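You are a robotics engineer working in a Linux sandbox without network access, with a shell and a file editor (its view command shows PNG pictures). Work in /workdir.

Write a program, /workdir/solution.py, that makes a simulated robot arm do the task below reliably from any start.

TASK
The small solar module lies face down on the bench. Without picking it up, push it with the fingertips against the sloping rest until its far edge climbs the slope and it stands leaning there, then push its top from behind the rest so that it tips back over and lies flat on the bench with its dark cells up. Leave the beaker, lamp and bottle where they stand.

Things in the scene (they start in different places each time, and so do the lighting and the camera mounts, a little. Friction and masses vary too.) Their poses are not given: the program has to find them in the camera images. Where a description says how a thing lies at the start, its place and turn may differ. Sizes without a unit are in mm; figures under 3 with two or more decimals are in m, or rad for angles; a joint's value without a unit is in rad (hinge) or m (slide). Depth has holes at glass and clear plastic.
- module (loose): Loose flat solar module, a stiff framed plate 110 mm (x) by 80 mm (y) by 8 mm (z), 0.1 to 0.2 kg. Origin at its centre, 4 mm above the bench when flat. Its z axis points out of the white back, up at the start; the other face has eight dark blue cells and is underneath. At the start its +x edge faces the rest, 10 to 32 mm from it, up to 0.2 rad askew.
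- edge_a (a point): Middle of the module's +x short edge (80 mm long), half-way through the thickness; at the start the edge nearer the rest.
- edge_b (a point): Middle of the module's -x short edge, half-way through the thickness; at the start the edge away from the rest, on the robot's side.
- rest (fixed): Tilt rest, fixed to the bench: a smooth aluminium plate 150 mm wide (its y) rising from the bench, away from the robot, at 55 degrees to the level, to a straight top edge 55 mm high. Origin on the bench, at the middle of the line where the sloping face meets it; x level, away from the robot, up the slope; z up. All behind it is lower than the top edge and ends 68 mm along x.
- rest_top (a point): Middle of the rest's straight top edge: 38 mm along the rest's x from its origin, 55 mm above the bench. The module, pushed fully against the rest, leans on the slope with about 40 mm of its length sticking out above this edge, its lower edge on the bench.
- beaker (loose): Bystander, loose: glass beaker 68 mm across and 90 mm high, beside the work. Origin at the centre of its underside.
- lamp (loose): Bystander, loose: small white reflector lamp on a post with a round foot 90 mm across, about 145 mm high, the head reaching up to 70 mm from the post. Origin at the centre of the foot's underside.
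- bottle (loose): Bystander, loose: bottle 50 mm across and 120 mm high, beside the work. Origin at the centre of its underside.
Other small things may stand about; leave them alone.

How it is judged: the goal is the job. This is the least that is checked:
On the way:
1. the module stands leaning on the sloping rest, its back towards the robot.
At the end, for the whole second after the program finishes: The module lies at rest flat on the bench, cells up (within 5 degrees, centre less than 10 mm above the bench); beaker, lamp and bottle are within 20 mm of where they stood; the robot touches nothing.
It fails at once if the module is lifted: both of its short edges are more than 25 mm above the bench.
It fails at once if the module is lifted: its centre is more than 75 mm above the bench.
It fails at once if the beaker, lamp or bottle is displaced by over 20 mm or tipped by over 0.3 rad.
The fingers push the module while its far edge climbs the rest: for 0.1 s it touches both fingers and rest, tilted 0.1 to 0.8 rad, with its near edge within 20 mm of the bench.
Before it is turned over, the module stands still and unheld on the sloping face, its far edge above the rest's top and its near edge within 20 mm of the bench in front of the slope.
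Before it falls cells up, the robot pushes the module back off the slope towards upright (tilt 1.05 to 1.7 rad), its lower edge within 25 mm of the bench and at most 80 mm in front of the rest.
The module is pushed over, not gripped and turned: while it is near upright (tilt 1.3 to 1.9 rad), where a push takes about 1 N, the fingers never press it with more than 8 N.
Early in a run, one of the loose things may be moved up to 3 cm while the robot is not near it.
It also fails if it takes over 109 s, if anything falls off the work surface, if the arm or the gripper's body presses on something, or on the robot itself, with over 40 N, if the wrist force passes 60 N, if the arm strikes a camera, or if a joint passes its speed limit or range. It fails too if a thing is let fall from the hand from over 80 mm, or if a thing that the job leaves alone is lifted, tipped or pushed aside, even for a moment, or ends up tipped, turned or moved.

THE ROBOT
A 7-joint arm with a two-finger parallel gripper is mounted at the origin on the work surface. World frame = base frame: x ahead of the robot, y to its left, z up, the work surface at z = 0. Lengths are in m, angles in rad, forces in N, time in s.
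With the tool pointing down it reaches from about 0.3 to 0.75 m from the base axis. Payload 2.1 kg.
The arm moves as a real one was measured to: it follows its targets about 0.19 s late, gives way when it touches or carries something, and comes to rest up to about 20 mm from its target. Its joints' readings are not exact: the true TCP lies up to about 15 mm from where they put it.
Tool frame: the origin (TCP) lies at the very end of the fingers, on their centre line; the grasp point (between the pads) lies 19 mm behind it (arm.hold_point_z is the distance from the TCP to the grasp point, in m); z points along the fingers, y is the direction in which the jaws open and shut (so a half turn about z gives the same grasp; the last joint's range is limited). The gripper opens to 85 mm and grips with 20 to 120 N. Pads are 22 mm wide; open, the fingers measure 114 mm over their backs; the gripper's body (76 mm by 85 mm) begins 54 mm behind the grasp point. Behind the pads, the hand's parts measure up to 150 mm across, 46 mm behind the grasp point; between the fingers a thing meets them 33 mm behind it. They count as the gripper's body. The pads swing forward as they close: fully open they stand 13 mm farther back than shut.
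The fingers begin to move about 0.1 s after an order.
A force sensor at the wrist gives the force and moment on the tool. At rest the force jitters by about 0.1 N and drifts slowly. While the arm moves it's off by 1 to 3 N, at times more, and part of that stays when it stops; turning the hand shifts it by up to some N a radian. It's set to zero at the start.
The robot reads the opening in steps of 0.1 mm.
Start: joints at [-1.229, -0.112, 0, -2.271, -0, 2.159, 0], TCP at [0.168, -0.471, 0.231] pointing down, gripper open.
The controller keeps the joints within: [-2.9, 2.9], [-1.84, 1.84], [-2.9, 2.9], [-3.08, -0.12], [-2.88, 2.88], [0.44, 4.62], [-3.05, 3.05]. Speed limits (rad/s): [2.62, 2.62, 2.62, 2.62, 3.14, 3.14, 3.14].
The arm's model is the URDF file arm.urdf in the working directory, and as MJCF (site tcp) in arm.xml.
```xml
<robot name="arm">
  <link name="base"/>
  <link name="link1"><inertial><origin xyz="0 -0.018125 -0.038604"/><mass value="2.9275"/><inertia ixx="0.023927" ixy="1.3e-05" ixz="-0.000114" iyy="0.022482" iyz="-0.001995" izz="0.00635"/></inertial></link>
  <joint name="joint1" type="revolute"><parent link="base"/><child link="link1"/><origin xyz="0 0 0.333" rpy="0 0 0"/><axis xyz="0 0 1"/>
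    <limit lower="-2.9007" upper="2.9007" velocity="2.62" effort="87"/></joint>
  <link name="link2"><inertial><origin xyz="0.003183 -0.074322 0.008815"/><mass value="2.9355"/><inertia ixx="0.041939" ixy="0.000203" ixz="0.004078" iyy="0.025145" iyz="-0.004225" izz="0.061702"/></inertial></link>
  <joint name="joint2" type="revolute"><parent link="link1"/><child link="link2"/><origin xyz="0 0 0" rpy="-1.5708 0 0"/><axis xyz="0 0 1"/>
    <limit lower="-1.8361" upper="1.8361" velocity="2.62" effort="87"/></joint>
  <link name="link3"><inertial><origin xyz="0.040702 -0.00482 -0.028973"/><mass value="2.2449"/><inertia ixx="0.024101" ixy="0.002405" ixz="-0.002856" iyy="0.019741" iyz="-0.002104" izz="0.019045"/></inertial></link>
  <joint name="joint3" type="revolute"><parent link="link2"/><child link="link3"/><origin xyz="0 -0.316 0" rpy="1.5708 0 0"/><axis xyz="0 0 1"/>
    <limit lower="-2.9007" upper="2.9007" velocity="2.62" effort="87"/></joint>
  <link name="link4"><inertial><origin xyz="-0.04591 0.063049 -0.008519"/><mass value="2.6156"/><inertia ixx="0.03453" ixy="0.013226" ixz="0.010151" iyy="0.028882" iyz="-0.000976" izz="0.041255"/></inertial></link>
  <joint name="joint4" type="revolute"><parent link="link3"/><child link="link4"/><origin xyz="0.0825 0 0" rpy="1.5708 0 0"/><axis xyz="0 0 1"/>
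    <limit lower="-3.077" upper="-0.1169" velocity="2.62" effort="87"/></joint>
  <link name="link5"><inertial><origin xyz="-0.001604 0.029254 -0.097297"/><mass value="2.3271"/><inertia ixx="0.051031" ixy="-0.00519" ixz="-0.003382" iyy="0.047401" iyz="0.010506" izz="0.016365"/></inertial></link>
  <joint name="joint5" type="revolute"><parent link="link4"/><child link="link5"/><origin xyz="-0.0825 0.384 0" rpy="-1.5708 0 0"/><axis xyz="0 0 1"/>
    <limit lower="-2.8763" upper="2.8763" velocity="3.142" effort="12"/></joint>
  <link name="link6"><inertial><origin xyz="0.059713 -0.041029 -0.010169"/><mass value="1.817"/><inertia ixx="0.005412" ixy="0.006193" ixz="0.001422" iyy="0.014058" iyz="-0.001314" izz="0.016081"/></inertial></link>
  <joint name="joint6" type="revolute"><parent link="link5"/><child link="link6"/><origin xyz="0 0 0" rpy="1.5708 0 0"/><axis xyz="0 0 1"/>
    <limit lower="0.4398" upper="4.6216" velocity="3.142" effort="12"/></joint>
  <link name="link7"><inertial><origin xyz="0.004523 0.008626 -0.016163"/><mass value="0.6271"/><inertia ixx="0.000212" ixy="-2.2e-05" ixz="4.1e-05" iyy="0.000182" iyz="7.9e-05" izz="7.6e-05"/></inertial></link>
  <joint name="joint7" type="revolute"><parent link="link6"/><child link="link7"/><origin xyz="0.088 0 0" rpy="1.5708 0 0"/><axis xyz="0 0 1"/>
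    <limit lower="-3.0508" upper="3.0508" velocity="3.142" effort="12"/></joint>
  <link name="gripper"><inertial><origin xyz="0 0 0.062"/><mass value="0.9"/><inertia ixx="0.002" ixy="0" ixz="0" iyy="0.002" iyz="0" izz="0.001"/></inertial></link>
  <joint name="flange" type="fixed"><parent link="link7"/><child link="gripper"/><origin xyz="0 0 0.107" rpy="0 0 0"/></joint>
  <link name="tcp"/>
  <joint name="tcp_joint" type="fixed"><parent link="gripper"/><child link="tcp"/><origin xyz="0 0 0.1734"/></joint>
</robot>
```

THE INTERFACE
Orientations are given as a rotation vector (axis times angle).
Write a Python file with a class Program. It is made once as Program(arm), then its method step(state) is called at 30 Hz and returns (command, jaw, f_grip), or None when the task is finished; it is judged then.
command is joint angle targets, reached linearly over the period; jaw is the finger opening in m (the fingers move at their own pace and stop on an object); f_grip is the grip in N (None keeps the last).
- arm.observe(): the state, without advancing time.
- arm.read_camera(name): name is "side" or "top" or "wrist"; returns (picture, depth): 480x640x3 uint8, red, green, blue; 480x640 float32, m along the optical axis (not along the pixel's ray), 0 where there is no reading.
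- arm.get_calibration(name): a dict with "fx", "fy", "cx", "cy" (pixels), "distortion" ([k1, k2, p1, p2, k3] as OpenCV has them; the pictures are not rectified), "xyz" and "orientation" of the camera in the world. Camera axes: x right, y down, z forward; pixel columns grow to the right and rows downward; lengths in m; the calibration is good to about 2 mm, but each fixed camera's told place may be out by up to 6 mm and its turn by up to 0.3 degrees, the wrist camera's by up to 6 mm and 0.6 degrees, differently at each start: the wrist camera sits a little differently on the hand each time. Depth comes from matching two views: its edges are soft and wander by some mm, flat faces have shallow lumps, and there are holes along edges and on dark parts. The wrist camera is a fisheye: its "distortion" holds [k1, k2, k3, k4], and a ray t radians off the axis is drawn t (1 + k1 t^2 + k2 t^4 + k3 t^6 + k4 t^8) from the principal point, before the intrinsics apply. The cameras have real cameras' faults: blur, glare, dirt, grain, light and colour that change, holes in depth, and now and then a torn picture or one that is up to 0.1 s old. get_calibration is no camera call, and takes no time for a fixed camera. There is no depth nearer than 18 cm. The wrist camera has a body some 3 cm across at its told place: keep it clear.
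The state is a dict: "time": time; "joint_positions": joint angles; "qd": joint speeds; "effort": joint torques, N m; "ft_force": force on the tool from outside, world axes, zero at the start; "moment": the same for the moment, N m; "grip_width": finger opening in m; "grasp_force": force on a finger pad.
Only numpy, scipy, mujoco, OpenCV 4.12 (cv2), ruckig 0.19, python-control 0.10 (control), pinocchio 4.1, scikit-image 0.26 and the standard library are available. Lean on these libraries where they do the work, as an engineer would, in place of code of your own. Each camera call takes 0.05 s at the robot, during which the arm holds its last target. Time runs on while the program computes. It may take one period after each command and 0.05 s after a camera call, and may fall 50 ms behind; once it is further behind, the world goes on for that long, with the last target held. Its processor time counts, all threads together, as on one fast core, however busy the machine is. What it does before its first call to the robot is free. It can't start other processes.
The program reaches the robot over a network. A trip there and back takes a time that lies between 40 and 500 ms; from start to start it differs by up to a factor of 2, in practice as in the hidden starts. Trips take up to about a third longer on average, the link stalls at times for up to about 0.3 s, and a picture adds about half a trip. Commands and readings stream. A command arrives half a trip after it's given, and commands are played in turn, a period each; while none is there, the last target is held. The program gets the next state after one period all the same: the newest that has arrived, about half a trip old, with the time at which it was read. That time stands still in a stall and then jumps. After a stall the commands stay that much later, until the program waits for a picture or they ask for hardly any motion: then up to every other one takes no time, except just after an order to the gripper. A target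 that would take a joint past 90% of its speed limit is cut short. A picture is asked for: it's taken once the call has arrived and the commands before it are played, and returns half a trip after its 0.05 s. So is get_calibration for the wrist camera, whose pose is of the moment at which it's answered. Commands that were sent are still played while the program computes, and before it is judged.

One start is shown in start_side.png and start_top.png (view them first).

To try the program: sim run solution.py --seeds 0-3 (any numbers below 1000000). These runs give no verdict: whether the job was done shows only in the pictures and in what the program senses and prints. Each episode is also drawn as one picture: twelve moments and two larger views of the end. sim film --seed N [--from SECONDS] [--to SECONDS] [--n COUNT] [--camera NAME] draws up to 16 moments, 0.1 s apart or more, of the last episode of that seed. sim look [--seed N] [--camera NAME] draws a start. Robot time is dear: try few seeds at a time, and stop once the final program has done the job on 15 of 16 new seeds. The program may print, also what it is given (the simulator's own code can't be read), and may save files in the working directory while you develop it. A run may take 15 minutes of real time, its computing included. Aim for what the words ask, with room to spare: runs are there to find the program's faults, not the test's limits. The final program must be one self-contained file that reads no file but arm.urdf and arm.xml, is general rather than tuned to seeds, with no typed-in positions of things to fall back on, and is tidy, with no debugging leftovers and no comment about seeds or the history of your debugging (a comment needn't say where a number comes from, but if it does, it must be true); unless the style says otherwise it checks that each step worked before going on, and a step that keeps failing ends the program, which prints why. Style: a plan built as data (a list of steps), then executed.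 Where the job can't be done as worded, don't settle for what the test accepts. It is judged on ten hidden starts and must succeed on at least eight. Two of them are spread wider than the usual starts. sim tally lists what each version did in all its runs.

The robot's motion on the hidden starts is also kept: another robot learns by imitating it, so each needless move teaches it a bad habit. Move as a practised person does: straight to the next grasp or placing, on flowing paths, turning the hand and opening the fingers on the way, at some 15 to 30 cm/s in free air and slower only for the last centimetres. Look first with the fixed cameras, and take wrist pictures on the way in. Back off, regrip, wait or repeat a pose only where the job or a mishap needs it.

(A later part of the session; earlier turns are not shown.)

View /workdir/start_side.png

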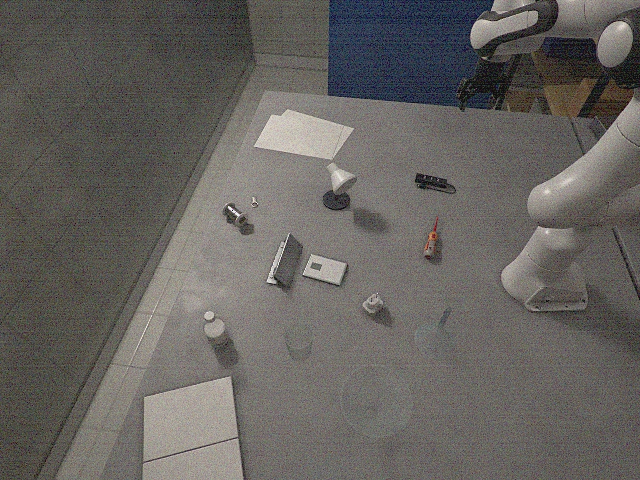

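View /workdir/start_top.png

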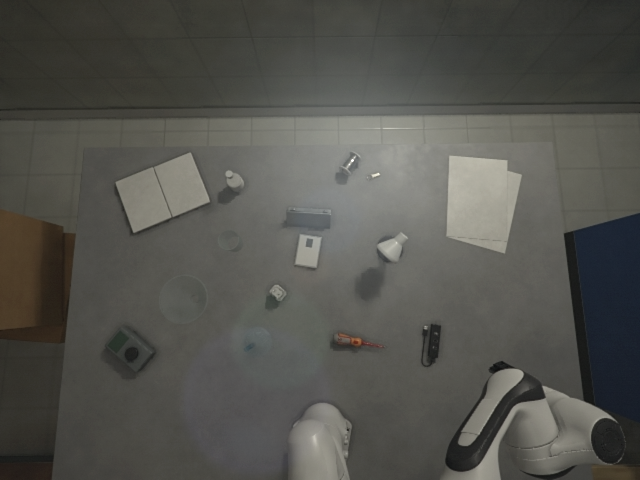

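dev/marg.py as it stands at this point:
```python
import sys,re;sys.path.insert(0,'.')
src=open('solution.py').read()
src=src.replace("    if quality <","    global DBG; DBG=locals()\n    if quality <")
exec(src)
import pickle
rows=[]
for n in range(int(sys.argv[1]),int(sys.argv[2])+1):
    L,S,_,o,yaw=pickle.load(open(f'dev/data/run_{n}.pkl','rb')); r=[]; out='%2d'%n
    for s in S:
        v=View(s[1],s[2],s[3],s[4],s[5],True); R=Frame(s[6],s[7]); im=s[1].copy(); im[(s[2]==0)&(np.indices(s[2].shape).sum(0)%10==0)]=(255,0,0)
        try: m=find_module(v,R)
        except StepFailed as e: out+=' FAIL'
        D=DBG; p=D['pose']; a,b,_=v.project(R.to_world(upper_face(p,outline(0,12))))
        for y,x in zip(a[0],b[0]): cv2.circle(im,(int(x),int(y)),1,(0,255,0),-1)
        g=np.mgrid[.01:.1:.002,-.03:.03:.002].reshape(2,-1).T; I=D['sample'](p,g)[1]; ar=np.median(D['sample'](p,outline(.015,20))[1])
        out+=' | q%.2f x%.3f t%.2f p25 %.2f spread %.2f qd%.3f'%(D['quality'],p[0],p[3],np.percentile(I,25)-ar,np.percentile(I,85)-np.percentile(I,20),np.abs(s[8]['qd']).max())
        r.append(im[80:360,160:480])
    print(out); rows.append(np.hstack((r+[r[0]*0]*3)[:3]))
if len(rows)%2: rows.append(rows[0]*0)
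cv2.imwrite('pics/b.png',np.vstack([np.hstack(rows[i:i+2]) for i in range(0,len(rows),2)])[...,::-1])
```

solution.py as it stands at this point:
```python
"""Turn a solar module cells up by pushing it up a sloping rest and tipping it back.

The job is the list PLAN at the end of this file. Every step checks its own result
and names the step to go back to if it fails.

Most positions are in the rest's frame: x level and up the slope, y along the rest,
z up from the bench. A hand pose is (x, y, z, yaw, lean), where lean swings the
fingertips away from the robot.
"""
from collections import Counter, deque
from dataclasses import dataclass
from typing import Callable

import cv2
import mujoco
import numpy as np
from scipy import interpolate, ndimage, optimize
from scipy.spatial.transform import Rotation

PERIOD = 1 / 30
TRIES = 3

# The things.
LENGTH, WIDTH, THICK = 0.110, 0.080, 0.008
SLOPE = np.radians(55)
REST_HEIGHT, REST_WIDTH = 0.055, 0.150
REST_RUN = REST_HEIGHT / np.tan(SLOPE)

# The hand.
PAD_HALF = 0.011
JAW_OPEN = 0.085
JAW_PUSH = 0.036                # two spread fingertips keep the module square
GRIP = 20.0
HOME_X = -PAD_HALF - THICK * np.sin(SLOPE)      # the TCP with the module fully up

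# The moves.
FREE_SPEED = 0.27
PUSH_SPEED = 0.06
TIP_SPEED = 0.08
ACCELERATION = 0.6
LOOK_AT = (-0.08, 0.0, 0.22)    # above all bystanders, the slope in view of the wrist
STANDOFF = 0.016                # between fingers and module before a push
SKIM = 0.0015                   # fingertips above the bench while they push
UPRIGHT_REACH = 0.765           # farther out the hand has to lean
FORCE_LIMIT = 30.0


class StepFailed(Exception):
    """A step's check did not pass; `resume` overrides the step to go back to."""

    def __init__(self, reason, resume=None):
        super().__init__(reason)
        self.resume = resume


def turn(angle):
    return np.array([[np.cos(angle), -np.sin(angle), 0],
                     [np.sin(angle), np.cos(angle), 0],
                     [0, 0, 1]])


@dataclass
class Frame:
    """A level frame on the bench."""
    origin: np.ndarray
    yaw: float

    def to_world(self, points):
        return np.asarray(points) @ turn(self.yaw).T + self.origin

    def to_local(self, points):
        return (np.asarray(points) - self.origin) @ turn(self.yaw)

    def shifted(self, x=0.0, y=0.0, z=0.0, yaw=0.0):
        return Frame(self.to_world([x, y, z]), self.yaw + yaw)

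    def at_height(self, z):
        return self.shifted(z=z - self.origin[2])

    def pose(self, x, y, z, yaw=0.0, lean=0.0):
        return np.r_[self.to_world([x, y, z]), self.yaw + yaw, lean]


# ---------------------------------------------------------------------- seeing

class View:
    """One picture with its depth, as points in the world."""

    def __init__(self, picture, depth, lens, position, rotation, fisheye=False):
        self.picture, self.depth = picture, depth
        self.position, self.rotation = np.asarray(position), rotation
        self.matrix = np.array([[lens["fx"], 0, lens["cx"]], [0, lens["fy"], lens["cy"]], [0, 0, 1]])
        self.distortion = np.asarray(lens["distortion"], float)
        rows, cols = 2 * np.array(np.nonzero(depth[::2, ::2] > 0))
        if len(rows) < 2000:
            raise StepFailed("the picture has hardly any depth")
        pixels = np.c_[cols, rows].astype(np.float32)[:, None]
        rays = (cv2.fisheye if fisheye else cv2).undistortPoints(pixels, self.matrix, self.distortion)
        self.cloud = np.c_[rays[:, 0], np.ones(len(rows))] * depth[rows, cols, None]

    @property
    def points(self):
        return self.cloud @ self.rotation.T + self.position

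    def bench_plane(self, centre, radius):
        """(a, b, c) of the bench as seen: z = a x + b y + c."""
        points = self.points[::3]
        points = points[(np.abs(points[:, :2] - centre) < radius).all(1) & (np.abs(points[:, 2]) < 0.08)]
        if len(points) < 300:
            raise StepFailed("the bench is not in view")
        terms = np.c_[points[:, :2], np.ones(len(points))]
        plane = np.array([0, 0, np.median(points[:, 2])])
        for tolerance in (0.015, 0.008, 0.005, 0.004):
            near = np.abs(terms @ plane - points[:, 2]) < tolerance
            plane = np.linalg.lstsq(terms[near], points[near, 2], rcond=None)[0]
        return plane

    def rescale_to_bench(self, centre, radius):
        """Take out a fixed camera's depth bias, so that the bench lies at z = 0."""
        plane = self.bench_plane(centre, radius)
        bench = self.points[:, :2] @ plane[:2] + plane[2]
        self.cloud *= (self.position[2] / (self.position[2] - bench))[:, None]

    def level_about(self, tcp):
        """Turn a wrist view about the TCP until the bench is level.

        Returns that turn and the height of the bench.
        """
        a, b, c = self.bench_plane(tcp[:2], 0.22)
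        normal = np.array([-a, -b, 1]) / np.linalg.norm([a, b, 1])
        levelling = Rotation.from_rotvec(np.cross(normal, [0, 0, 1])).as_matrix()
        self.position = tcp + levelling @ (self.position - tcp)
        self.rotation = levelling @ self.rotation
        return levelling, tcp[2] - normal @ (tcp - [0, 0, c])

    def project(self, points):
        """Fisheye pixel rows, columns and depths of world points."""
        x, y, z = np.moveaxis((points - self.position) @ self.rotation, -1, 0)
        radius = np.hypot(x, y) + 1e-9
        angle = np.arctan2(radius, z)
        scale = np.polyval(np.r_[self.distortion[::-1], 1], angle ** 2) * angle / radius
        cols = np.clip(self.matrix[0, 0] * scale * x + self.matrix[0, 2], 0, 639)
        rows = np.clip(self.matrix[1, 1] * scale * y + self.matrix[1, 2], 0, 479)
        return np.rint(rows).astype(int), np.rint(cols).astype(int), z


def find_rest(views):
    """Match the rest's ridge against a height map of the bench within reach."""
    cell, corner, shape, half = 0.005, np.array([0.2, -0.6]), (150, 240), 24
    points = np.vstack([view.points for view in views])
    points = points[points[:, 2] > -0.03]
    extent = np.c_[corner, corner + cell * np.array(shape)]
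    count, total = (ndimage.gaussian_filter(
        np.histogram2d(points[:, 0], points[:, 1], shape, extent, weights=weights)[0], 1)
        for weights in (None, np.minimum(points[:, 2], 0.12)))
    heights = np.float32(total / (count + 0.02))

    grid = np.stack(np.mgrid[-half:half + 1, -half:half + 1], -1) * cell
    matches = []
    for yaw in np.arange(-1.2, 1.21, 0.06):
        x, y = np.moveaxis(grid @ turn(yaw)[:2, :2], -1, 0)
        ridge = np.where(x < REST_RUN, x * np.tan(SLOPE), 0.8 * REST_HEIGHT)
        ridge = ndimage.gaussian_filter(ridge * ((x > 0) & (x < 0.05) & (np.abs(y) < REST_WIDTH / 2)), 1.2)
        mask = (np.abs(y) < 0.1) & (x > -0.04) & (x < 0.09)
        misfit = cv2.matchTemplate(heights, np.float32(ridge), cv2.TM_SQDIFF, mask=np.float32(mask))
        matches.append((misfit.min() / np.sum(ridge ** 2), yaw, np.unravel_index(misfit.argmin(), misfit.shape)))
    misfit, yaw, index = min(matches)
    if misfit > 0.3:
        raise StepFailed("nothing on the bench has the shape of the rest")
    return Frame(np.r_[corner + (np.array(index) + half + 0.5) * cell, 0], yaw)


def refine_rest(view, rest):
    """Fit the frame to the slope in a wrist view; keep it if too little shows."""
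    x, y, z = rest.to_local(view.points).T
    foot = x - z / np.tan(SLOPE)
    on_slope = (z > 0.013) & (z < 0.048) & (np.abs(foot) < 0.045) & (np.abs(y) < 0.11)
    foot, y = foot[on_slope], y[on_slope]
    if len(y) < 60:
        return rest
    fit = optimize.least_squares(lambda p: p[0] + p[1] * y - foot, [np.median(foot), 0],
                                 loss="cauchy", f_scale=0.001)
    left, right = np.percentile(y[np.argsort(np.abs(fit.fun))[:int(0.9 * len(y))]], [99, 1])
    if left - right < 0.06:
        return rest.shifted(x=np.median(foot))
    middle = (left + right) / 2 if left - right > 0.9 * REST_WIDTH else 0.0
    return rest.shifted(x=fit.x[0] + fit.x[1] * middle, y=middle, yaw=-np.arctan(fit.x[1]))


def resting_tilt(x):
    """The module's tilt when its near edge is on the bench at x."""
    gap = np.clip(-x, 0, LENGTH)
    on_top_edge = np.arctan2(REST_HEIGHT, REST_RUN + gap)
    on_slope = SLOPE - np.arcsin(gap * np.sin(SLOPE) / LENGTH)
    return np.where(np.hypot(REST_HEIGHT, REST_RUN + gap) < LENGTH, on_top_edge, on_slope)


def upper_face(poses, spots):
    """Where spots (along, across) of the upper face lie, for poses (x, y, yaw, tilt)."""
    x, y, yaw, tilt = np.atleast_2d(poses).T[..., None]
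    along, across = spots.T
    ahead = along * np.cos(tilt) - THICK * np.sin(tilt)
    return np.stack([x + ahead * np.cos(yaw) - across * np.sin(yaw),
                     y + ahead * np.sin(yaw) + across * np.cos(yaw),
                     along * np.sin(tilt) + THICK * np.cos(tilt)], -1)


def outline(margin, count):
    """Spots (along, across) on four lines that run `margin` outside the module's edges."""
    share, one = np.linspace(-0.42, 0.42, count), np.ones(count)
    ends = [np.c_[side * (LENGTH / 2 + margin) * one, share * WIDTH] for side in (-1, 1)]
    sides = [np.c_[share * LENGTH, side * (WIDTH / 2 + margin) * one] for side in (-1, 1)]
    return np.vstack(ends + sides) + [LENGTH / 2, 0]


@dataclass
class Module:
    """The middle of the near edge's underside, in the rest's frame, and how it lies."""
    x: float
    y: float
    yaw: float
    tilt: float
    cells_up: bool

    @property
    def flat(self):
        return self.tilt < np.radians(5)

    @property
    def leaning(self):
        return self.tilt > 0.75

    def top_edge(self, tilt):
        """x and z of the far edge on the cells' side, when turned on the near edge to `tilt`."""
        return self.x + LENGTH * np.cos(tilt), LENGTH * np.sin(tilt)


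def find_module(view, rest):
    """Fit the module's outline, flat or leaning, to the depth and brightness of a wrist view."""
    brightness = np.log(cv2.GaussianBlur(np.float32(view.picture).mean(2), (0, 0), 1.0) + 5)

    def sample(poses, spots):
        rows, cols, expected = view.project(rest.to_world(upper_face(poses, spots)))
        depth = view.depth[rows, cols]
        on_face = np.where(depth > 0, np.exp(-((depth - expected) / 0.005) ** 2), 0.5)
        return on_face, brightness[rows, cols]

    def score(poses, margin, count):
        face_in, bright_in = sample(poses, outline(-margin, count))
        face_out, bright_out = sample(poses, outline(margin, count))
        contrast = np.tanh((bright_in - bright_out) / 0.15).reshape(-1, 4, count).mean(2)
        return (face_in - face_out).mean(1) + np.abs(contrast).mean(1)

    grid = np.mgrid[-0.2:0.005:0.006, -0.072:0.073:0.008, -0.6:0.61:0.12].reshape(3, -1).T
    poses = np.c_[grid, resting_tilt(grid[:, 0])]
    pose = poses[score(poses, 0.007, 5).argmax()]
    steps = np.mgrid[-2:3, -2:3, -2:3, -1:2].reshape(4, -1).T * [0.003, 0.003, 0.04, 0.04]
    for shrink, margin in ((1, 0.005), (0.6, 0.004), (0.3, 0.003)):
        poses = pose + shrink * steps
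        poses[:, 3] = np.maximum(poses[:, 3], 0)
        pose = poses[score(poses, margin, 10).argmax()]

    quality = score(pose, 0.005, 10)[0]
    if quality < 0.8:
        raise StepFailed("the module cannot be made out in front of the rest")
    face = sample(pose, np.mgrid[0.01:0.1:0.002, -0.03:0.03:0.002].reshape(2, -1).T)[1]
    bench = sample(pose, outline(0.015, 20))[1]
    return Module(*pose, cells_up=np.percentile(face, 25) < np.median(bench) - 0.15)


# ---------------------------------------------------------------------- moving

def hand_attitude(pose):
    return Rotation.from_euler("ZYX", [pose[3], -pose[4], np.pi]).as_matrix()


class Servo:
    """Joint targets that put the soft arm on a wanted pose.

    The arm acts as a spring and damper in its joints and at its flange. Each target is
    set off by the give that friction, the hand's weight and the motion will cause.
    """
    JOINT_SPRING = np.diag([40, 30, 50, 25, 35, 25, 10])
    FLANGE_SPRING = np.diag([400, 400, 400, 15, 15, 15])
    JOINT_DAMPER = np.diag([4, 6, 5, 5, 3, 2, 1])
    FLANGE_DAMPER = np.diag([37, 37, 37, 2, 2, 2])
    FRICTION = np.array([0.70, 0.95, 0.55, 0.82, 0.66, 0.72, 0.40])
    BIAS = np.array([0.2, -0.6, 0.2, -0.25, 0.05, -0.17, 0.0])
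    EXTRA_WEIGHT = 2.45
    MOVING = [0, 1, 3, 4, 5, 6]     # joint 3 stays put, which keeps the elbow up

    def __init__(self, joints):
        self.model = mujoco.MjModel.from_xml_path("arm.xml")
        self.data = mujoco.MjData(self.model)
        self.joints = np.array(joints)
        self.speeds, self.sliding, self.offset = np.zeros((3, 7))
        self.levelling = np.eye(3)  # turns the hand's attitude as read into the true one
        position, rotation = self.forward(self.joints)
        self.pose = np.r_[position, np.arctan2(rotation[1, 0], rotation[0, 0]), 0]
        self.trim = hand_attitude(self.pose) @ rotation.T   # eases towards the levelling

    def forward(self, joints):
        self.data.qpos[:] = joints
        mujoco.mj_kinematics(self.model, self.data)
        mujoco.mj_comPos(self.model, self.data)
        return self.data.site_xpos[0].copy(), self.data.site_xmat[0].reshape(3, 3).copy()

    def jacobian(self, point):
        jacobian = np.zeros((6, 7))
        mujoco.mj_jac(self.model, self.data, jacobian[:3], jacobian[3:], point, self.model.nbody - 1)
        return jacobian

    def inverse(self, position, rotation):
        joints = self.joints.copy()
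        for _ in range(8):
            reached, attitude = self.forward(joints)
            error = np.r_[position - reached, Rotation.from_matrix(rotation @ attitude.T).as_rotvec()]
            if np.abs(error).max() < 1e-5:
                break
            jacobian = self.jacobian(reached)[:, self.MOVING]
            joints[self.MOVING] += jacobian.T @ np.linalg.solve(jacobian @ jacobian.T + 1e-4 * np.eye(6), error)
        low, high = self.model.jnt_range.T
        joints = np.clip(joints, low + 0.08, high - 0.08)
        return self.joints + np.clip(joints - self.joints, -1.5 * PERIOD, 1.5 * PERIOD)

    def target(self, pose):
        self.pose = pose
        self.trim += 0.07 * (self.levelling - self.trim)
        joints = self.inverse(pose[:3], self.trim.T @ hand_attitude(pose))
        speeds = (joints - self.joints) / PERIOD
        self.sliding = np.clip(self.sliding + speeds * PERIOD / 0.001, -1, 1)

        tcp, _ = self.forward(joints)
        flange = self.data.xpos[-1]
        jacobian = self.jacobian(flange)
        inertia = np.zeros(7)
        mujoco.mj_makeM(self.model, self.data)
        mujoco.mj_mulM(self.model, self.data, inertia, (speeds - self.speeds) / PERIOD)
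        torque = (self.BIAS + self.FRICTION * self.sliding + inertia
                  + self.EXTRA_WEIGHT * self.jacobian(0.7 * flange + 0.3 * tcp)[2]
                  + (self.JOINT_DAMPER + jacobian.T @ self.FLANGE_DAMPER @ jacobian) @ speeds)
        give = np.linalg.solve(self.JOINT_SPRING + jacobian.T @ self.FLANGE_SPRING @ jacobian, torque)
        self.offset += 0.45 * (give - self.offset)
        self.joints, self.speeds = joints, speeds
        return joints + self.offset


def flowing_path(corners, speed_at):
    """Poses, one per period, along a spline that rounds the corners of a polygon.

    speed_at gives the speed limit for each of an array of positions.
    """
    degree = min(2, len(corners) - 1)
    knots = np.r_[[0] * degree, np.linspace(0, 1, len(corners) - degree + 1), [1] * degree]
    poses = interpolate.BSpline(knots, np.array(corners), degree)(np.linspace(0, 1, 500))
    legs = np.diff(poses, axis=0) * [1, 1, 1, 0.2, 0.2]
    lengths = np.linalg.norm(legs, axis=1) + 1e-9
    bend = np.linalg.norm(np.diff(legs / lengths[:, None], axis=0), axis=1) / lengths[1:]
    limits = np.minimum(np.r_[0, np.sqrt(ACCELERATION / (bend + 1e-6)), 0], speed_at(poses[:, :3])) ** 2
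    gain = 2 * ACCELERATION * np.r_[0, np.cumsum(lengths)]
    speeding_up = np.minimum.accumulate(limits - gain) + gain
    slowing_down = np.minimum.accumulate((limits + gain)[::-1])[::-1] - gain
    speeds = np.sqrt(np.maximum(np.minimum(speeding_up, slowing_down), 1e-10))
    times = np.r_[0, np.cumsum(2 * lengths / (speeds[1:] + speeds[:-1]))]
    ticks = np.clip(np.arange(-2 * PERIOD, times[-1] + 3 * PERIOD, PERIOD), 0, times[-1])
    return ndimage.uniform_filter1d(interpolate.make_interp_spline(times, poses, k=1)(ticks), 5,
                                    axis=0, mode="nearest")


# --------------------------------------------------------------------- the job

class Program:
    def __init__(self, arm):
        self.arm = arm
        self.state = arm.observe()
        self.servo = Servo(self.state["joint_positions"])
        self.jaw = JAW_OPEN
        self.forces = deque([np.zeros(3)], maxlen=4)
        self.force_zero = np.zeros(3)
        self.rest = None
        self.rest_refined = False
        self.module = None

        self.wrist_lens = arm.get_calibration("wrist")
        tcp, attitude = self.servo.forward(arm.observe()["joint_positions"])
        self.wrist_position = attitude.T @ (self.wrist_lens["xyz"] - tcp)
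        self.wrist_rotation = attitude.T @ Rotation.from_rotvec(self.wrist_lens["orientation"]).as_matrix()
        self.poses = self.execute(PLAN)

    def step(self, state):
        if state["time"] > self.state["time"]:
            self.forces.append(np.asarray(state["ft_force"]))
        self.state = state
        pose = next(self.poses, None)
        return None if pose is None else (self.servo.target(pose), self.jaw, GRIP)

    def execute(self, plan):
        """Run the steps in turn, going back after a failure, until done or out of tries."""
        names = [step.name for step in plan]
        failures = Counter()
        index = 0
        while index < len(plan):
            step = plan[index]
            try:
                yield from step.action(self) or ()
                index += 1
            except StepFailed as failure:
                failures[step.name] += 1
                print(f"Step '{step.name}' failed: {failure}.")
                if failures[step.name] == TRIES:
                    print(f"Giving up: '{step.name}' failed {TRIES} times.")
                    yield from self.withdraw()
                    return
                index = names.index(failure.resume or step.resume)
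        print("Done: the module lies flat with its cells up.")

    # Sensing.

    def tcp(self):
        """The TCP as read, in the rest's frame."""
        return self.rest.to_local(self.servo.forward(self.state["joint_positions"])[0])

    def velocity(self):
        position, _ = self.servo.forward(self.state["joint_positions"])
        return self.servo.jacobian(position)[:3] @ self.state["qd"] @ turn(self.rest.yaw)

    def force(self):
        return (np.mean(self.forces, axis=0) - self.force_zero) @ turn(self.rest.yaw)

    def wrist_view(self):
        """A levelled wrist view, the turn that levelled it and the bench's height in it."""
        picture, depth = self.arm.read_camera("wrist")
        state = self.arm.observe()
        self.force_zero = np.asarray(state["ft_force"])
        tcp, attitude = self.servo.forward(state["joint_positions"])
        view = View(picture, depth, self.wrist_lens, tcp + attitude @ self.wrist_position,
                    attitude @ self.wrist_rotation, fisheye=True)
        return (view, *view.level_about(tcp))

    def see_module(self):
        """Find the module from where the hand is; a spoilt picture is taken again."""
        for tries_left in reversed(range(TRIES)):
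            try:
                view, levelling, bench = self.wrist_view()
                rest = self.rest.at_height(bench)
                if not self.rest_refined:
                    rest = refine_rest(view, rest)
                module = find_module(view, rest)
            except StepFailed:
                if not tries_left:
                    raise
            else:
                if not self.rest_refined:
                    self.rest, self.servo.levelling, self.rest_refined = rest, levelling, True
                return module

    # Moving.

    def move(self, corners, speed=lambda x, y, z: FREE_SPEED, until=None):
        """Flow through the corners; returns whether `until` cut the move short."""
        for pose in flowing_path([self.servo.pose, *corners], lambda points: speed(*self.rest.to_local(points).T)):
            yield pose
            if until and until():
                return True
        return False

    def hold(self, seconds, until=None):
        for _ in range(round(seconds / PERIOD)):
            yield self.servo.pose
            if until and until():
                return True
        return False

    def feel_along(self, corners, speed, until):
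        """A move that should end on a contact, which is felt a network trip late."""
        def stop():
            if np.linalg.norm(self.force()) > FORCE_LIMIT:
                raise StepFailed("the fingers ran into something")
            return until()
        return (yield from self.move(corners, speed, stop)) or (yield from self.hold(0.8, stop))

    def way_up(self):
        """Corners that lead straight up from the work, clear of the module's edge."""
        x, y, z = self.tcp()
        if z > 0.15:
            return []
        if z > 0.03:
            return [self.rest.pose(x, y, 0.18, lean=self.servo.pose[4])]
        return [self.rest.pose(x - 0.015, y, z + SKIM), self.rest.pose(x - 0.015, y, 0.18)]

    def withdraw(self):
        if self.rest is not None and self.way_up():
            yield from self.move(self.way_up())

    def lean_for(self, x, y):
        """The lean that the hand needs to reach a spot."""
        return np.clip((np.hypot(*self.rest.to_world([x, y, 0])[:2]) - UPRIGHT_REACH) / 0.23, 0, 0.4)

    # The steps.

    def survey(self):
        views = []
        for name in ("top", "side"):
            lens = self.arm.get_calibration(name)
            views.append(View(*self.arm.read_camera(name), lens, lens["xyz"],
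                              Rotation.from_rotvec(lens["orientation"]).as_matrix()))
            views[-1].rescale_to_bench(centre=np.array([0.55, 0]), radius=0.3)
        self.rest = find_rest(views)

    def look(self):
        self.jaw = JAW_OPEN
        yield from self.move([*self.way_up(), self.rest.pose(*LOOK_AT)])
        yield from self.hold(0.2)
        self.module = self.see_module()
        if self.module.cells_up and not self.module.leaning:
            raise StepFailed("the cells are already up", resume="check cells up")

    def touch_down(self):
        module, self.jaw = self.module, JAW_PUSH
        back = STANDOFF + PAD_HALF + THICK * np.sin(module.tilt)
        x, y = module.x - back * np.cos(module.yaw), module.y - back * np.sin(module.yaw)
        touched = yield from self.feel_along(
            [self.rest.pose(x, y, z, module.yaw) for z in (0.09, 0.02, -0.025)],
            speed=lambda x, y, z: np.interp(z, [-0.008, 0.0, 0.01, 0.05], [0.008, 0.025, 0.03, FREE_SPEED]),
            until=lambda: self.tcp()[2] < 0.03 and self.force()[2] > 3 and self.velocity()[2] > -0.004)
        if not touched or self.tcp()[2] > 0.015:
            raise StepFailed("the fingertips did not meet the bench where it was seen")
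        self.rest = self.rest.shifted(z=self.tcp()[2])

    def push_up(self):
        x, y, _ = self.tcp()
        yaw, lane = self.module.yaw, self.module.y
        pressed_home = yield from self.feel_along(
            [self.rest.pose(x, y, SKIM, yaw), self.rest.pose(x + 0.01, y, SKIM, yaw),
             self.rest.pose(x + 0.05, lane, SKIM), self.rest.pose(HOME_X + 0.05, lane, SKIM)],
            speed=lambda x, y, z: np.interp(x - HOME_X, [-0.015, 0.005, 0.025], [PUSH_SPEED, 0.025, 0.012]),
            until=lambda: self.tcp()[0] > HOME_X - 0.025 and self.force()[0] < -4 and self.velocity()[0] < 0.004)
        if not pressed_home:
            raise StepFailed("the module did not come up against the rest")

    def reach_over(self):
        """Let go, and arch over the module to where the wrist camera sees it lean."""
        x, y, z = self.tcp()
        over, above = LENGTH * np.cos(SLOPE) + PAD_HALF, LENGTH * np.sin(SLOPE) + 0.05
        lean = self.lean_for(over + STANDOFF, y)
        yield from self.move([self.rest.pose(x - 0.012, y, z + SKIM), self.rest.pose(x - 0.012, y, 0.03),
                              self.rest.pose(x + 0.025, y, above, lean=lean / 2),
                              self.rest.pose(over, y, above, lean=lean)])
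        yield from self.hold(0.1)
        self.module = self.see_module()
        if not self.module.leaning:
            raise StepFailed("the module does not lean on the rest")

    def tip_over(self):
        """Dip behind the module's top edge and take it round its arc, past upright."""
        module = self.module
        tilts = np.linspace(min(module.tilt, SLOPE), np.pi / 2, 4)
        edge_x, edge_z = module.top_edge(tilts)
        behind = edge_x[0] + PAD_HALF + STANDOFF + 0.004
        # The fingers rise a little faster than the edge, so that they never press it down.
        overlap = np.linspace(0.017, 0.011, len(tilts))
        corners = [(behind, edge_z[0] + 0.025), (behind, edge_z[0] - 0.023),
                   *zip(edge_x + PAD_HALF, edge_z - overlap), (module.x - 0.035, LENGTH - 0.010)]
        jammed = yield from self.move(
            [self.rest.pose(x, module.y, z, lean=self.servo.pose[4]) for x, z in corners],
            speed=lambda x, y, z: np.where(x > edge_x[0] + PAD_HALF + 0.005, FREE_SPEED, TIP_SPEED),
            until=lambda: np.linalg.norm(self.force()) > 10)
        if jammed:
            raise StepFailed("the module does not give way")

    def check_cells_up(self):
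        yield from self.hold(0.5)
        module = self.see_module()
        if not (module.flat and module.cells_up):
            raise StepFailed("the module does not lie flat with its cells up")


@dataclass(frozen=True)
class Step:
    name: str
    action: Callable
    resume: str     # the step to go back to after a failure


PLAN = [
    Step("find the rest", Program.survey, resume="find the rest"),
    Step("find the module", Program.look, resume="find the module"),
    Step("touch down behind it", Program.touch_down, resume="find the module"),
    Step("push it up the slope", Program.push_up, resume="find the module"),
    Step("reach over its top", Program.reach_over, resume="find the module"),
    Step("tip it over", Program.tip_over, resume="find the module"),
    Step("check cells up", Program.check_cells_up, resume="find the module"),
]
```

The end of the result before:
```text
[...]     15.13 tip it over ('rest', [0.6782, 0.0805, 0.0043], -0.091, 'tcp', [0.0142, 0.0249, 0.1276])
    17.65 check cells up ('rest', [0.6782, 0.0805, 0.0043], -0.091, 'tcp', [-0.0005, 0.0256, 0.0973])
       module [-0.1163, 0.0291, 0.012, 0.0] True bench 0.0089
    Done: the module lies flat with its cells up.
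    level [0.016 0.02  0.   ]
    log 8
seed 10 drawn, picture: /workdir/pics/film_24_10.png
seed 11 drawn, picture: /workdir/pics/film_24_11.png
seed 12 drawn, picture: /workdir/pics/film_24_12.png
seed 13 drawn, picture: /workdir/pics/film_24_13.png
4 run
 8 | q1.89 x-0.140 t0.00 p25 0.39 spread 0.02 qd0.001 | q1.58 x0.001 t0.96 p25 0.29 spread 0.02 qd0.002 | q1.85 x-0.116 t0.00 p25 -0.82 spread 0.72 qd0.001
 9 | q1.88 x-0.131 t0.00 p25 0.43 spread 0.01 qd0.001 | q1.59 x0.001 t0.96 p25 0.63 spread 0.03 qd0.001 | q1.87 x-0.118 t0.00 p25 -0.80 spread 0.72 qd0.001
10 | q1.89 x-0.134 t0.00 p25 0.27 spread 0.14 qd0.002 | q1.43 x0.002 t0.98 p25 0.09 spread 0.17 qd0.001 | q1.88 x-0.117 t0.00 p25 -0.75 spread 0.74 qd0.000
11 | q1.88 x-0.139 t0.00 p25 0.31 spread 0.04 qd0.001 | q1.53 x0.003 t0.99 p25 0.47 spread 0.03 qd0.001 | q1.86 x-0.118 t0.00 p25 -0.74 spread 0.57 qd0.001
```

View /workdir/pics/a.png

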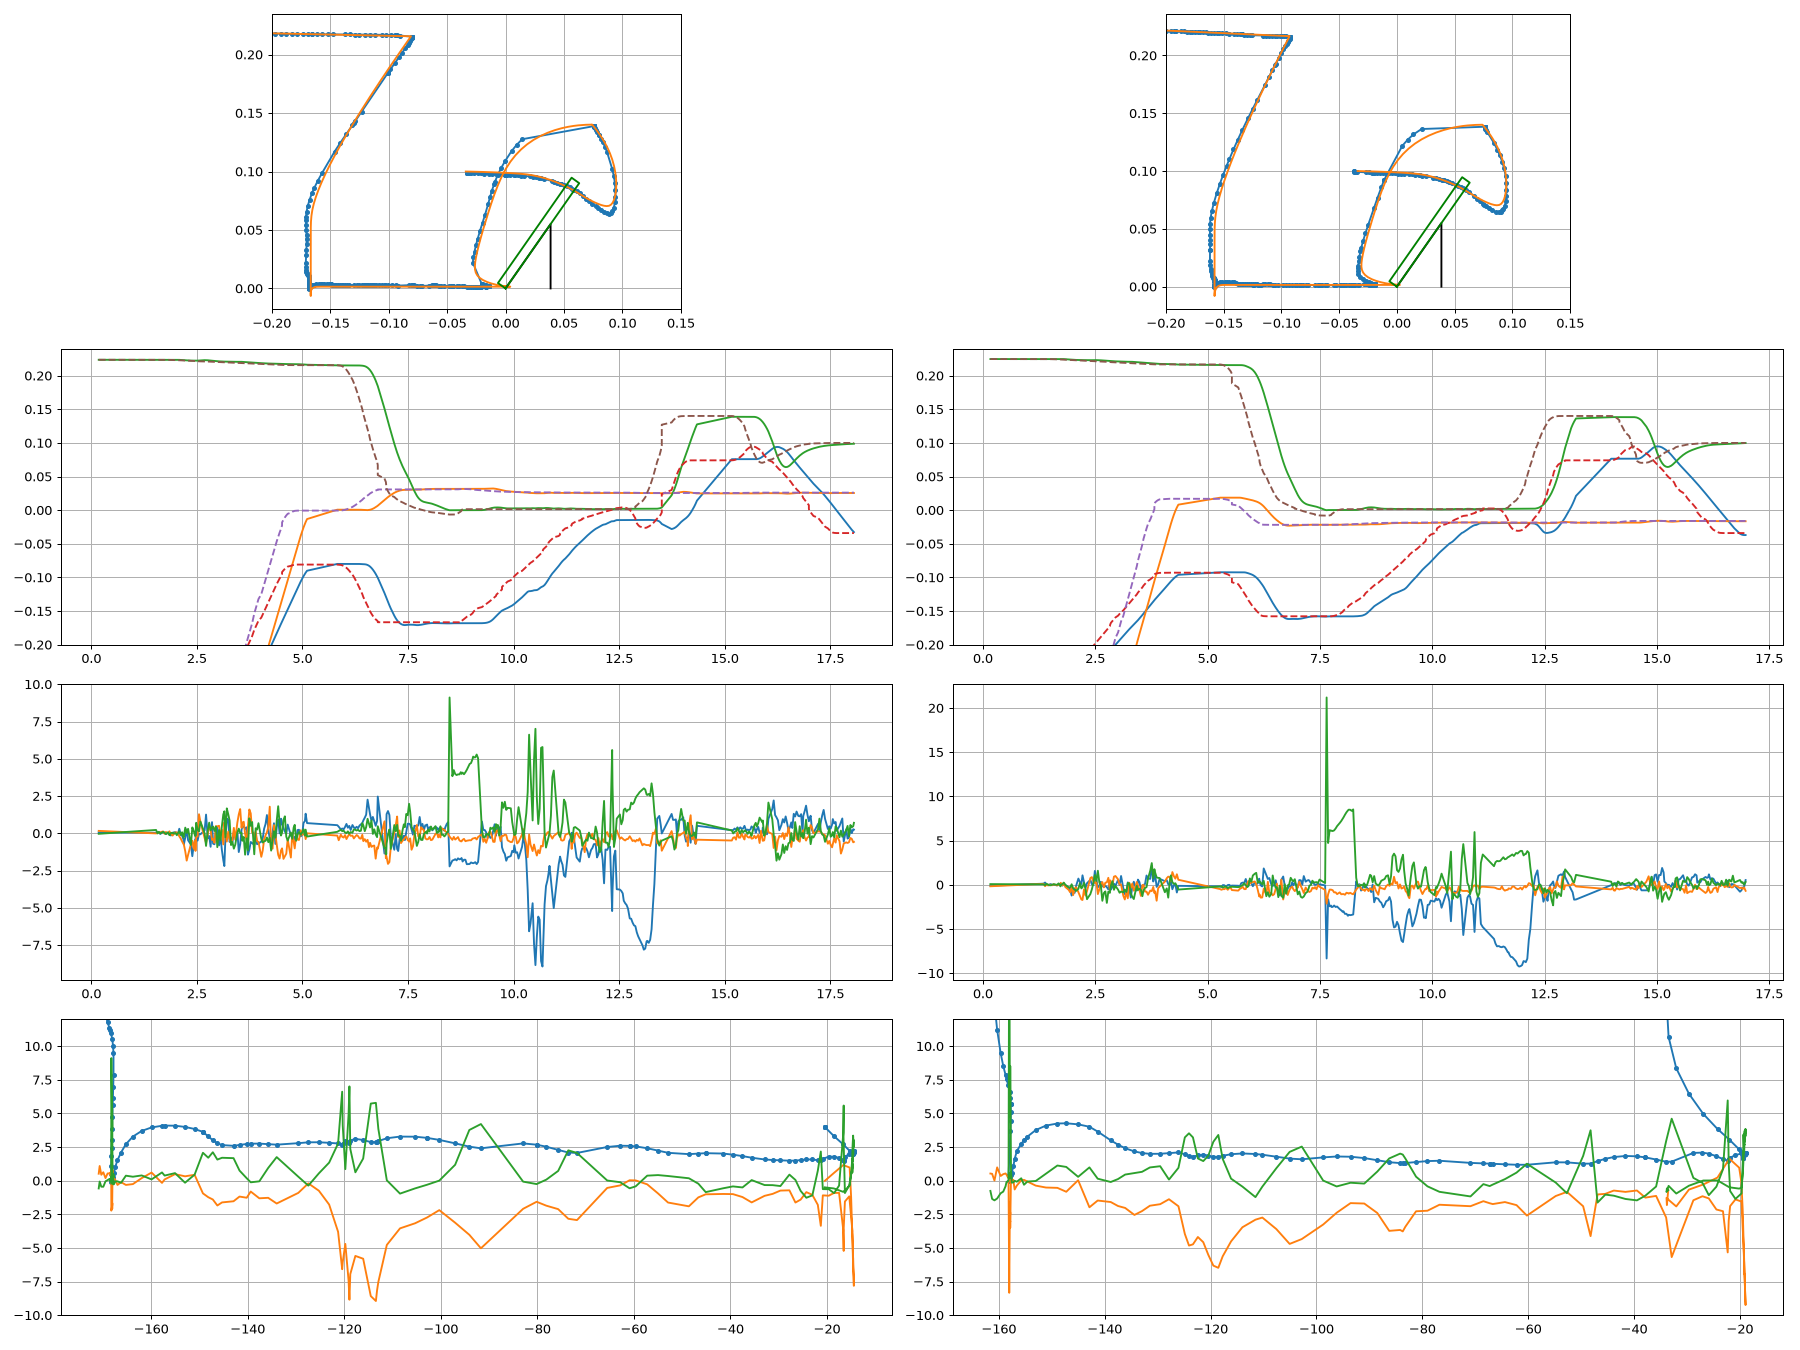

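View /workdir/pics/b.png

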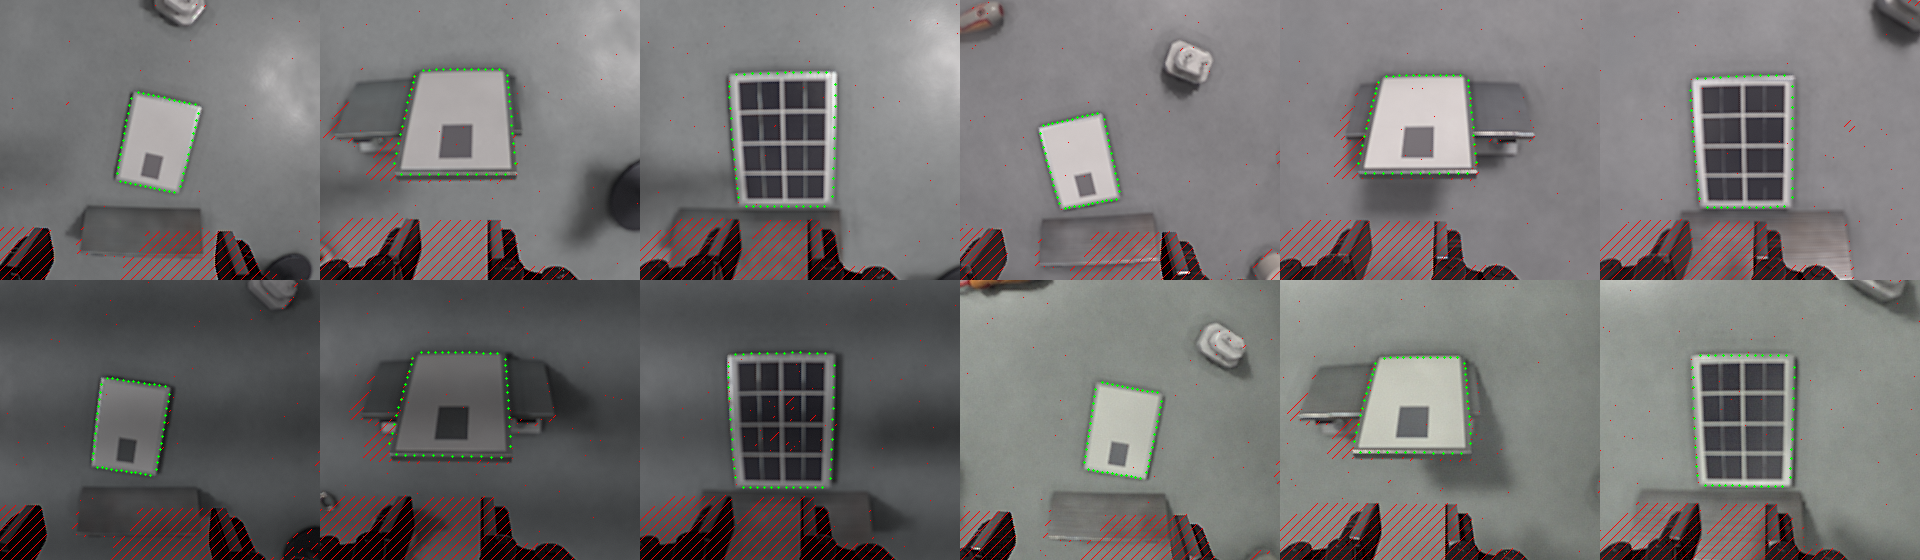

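```bash
cd /workdir; python - <<'E'
s=open('solution.py').read()
def rep(a,b):
    global s
    assert s.count(a)==1,a
    s=s.replace(a,b)
rep("[-0.008, 0.0, 0.01, 0.05], [0.008, 0.025, 0.03, FREE_SPEED]","[-0.008, 0.0, 0.01, 0.05], [0.01, 0.018, 0.025, FREE_SPEED]")
rep("edge_z[0] - 0.023","edge_z[0] - 0.020")
rep("np.where(x > edge_x[0] + PAD_HALF + 0.005, FREE_SPEED, TIP_SPEED)","np.interp(z - edge_z[0], [0.015, 0.03], [TIP_SPEED, FREE_SPEED])")
open('solution.py','w').write(s)
E
cat > dev/ext.py <<'E'
import sys;sys.path.insert(0,'.')
import solution as S, numpy as np, pickle
from solution import *
q0=np.array([-1.229, -0.112, 0, -2.271, -0, 2.159, 0.])
for X,Y,yaw in [(.46,0,0),(.46,.2,.8),(.48,-.2,-.8),(.72,0,0),(.75,.1,.6),(.74,-.2,.5),(.72,.25,-.6),(.78,0,0)]:
    p=Program.__new__(Program); p.servo=Servo(q0); p.rest=Frame(np.array([X,Y,0.]),yaw); p.forces=[np.zeros(3)]; p.force_zero=0; p.state={'joint_positions':q0,'qd':np.zeros(7)}
    ms=iter([Module(-.14,.02,.2,0,False),Module(0,.02,0,SLOPE,False)]); p.see_module=lambda:next(ms)
    def fa(c,speed,until):
        yield from p.move(c,speed,lambda:p.tcp()[2]<0 or (p.tcp()[0]>HOME_X and p.tcp()[2]<.01)); return True
    p.feel_along=fa; Q=[];E=[]
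    for f in (p.look,p.touch_down,p.push_up,p.reach_over,p.tip_over):
        for pose in f():
            Q.append(p.servo.target(pose)); p.state['joint_positions']=p.servo.joints; E.append(np.linalg.norm(p.servo.forward(p.servo.joints)[0]-pose[:3]))
    Q=np.array(Q); print(X,Y,yaw,'err %.4f'%max(E),'speed',(np.abs(np.diff(Q,axis=0)).max(0)*30).round(2),'q4',Q[:,3].min().round(2),Q[:,3].max().round(2),'q7',np.abs(Q[:,6]).max().round(2),'lean',pose[4].round(2))
src=open('solution.py').read().replace("    if quality <","    global DBG; DBG=quality\n    if quality <"); G={'__name__':'solution'};exec(src,G); r=[]
for n in range(12):
    s=pickle.load(open(f'dev/data/run_{n}.pkl','rb'))[1][0]; v=View(*s[1:6],True)
    for dy in (-.17,.17):
        try: G['find_module'](v,Frame(s[6],s[7]).shifted(y=dy))
        except Exception: pass
        r.append(round(float(G['DBG']),2))
print('no module:',r)
E
python dev/ext.py
cat solution.py dev/tail.py > dev/fault.py; cat >> dev/fault.py <<'E'
_see=Program.see_module; N=[0]
def see(s):
    m=_see(s); N[0]+=1
    if N[0]==1: m.x+=0.035
    return m
Program.see_module=see
_te=Module.top_edge; M=[0]
def te(s,t):
    x,z=_te(s,t); M[0]+=1
    return (x,z+.03) if M[0]==1 else (x,z)
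Module.top_edge=te
E
sim run dev/fault.py --seeds 14
```

```text
0.46 0 0 err 0.0408 speed [0.71 1.15 0.08 2.15 0.1  1.28 0.92] q4 -3.04 -2.17 q7 0.18 lean 0.0
0.46 0.2 0.8 err 0.0000 speed [0.71 0.87 0.1  0.93 0.06 0.88 0.55] q4 -2.9 -2.06 q7 0.77 lean 0.0
0.48 -0.2 -0.8 err 0.0000 speed [0.63 0.76 0.11 0.96 0.11 0.83 0.68] q4 -2.8 -1.94 q7 0.52 lean 0.0
0.72 0 0 err 0.0000 speed [0.56 0.71 0.04 1.04 0.11 0.72 0.56] q4 -2.46 -1.13 q7 0.2 lean 0.2
0.75 0.1 0.6 err 0.0000 speed [0.54 0.73 0.11 1.08 0.28 0.73 0.45] q4 -2.46 -1.1 q7 0.8 lean 0.28
0.74 -0.2 0.5 err 0.0000 speed [0.49 0.62 0.12 0.97 0.34 0.71 0.5 ] q4 -2.31 -1.03 q7 1.16 lean 0.25
0.72 0.25 -0.6 err 0.0000 speed [0.68 0.75 0.13 1.15 0.48 0.65 0.62] q4 -2.62 -0.89 q7 1.31 lean 0.3
0.78 0 0 err 0.0000 speed [0.55 1.04 0.05 1.56 0.11 0.76 0.55] q4 -2.42 -1.03 q7 0.21 lean 0.4
no module: [0.86, 0.34, 0.3, 0.36, 0.81, 0.3, 0.82, 0.52, 0.29, 0.26, 0.42, 0.14, 0.5, 0.24, 0.4, 0.24, 0.26, 0.42, 0.96, 0.24, 0.43, 0.51, 0.92, 0.27]
seed 14: ran (44.74 s, 0.12 s of it while the program computed)
  peaks (forces smoothed over 0.04 s; joint_speed as a share of its limit): {'wrist_N': 10.45, 'joint_speed': 0.35}
  printed:
    0.22 find the rest 
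    1.38 find the module ('rest', [0.6025, 0.0025, 0.0], -0.06, 'tcp', [-0.4059, -0.4983, 0.228])
       module [-0.1289, -0.0018, 0.104, 0.0] False bench 0.0066
    5.21 touch down behind it ('rest', [0.6071, -0.0024, 0.0066], -0.075, 'tcp', [-0.0891, -0.0018, 0.2132])
    7.43 push it up the slope ('rest', [0.6071, -0.0024, 0.012], -0.075, 'tcp', [-0.1211, -0.0046, 0.0])
    11.53 reach over its top ('rest', [0.6071, -0.0024, 0.012], -0.075, 'tcp', [-0.0024, -0.0021, 0.0028])
       module [-0.1271, -0.0032, 0.08, 0.012] False bench 0.0081
    Step 'reach over its top' failed: the module does not lean on the rest.
    13.89 find the module ('rest', [0.6071, -0.0024, 0.012], -0.075, 'tcp', [0.0358, -0.0014, 0.1389])
       module [-0.128, 0.0, 0.056, 0.0] False bench 0.0068
    16.06 touch down behind it ('rest', [0.6071, -0.0024, 0.012], -0.075, 'tcp', [-0.0659, -0.0004, 0.2163])
    19.25 push it up the slope ('rest', [0.6071, -0.0024, 0.0038], -0.075, 'tcp', [-0.1556, -0.0016, 0.0])
    22.92 reach over its top ('rest', [0.6071, -0.0024, 0.0038], -0.075, 'tcp', [-0.0176, -0.0002, 0.0017])
       module [0.0022, 0.0012, -0.004, 0.9759] False bench 0.0081
    25.52 tip it over ('rest', [0.6071, -0.0024, 0.0038], -0.075, 'tcp', [0.0155, 0.0006, 0.1321])
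    28.24 check cells up ('rest', [0.6071, -0.0024, 0.0038], -0.075, 'tcp', [-0.0091, 0.0008, 0.113])
    Step 'check cells up' failed: the module cannot be made out in front of the rest.
    30.75 find the module ('rest', [0.6071, -0.0024, 0.0038], -0.075, 'tcp', [-0.0352, 0.0007, 0.0981])
       module [-0.0029, -0.0012, 0.0, 0.9199] True bench 0.0067
    32.77 touch down behind it ('rest', [0.6071, -0.0024, 0.0038], -0.075, 'tcp', [-0.0735, -0.0001, 0.2197])
    35.19 push it up the slope ('rest', [0.6071, -0.0024, 0.0047], -0.075, 'tcp', [-0.0376, -0.0013, 0.0])
    36.78 reach over its top ('rest', [0.6071, -0.0024, 0.0047], -0.075, 'tcp', [-0.0168, -0.0015, 0.0033])
       module [0.0013, 0.0012, -0.004, 0.9639] False bench 0.0081
    39.33 tip it over ('rest', [0.6071, -0.0024, 0.0047], -0.075, 'tcp', [0.0392, -0.0009, 0.1428])
    42.01 check cells up ('rest', [0.6071, -0.0024, 0.0047], -0.075, 'tcp', [0.0003, 0.0008, 0.0977])
       module [-0.1178, 0.005, -0.012, 0.0] True bench 0.0068
    Done: the module lies flat with its cells up.
    level [0.027 0.02  0.   ]
    log 12
seed 14 drawn, picture: /workdir/pics/film_25_14.png
1 run
```

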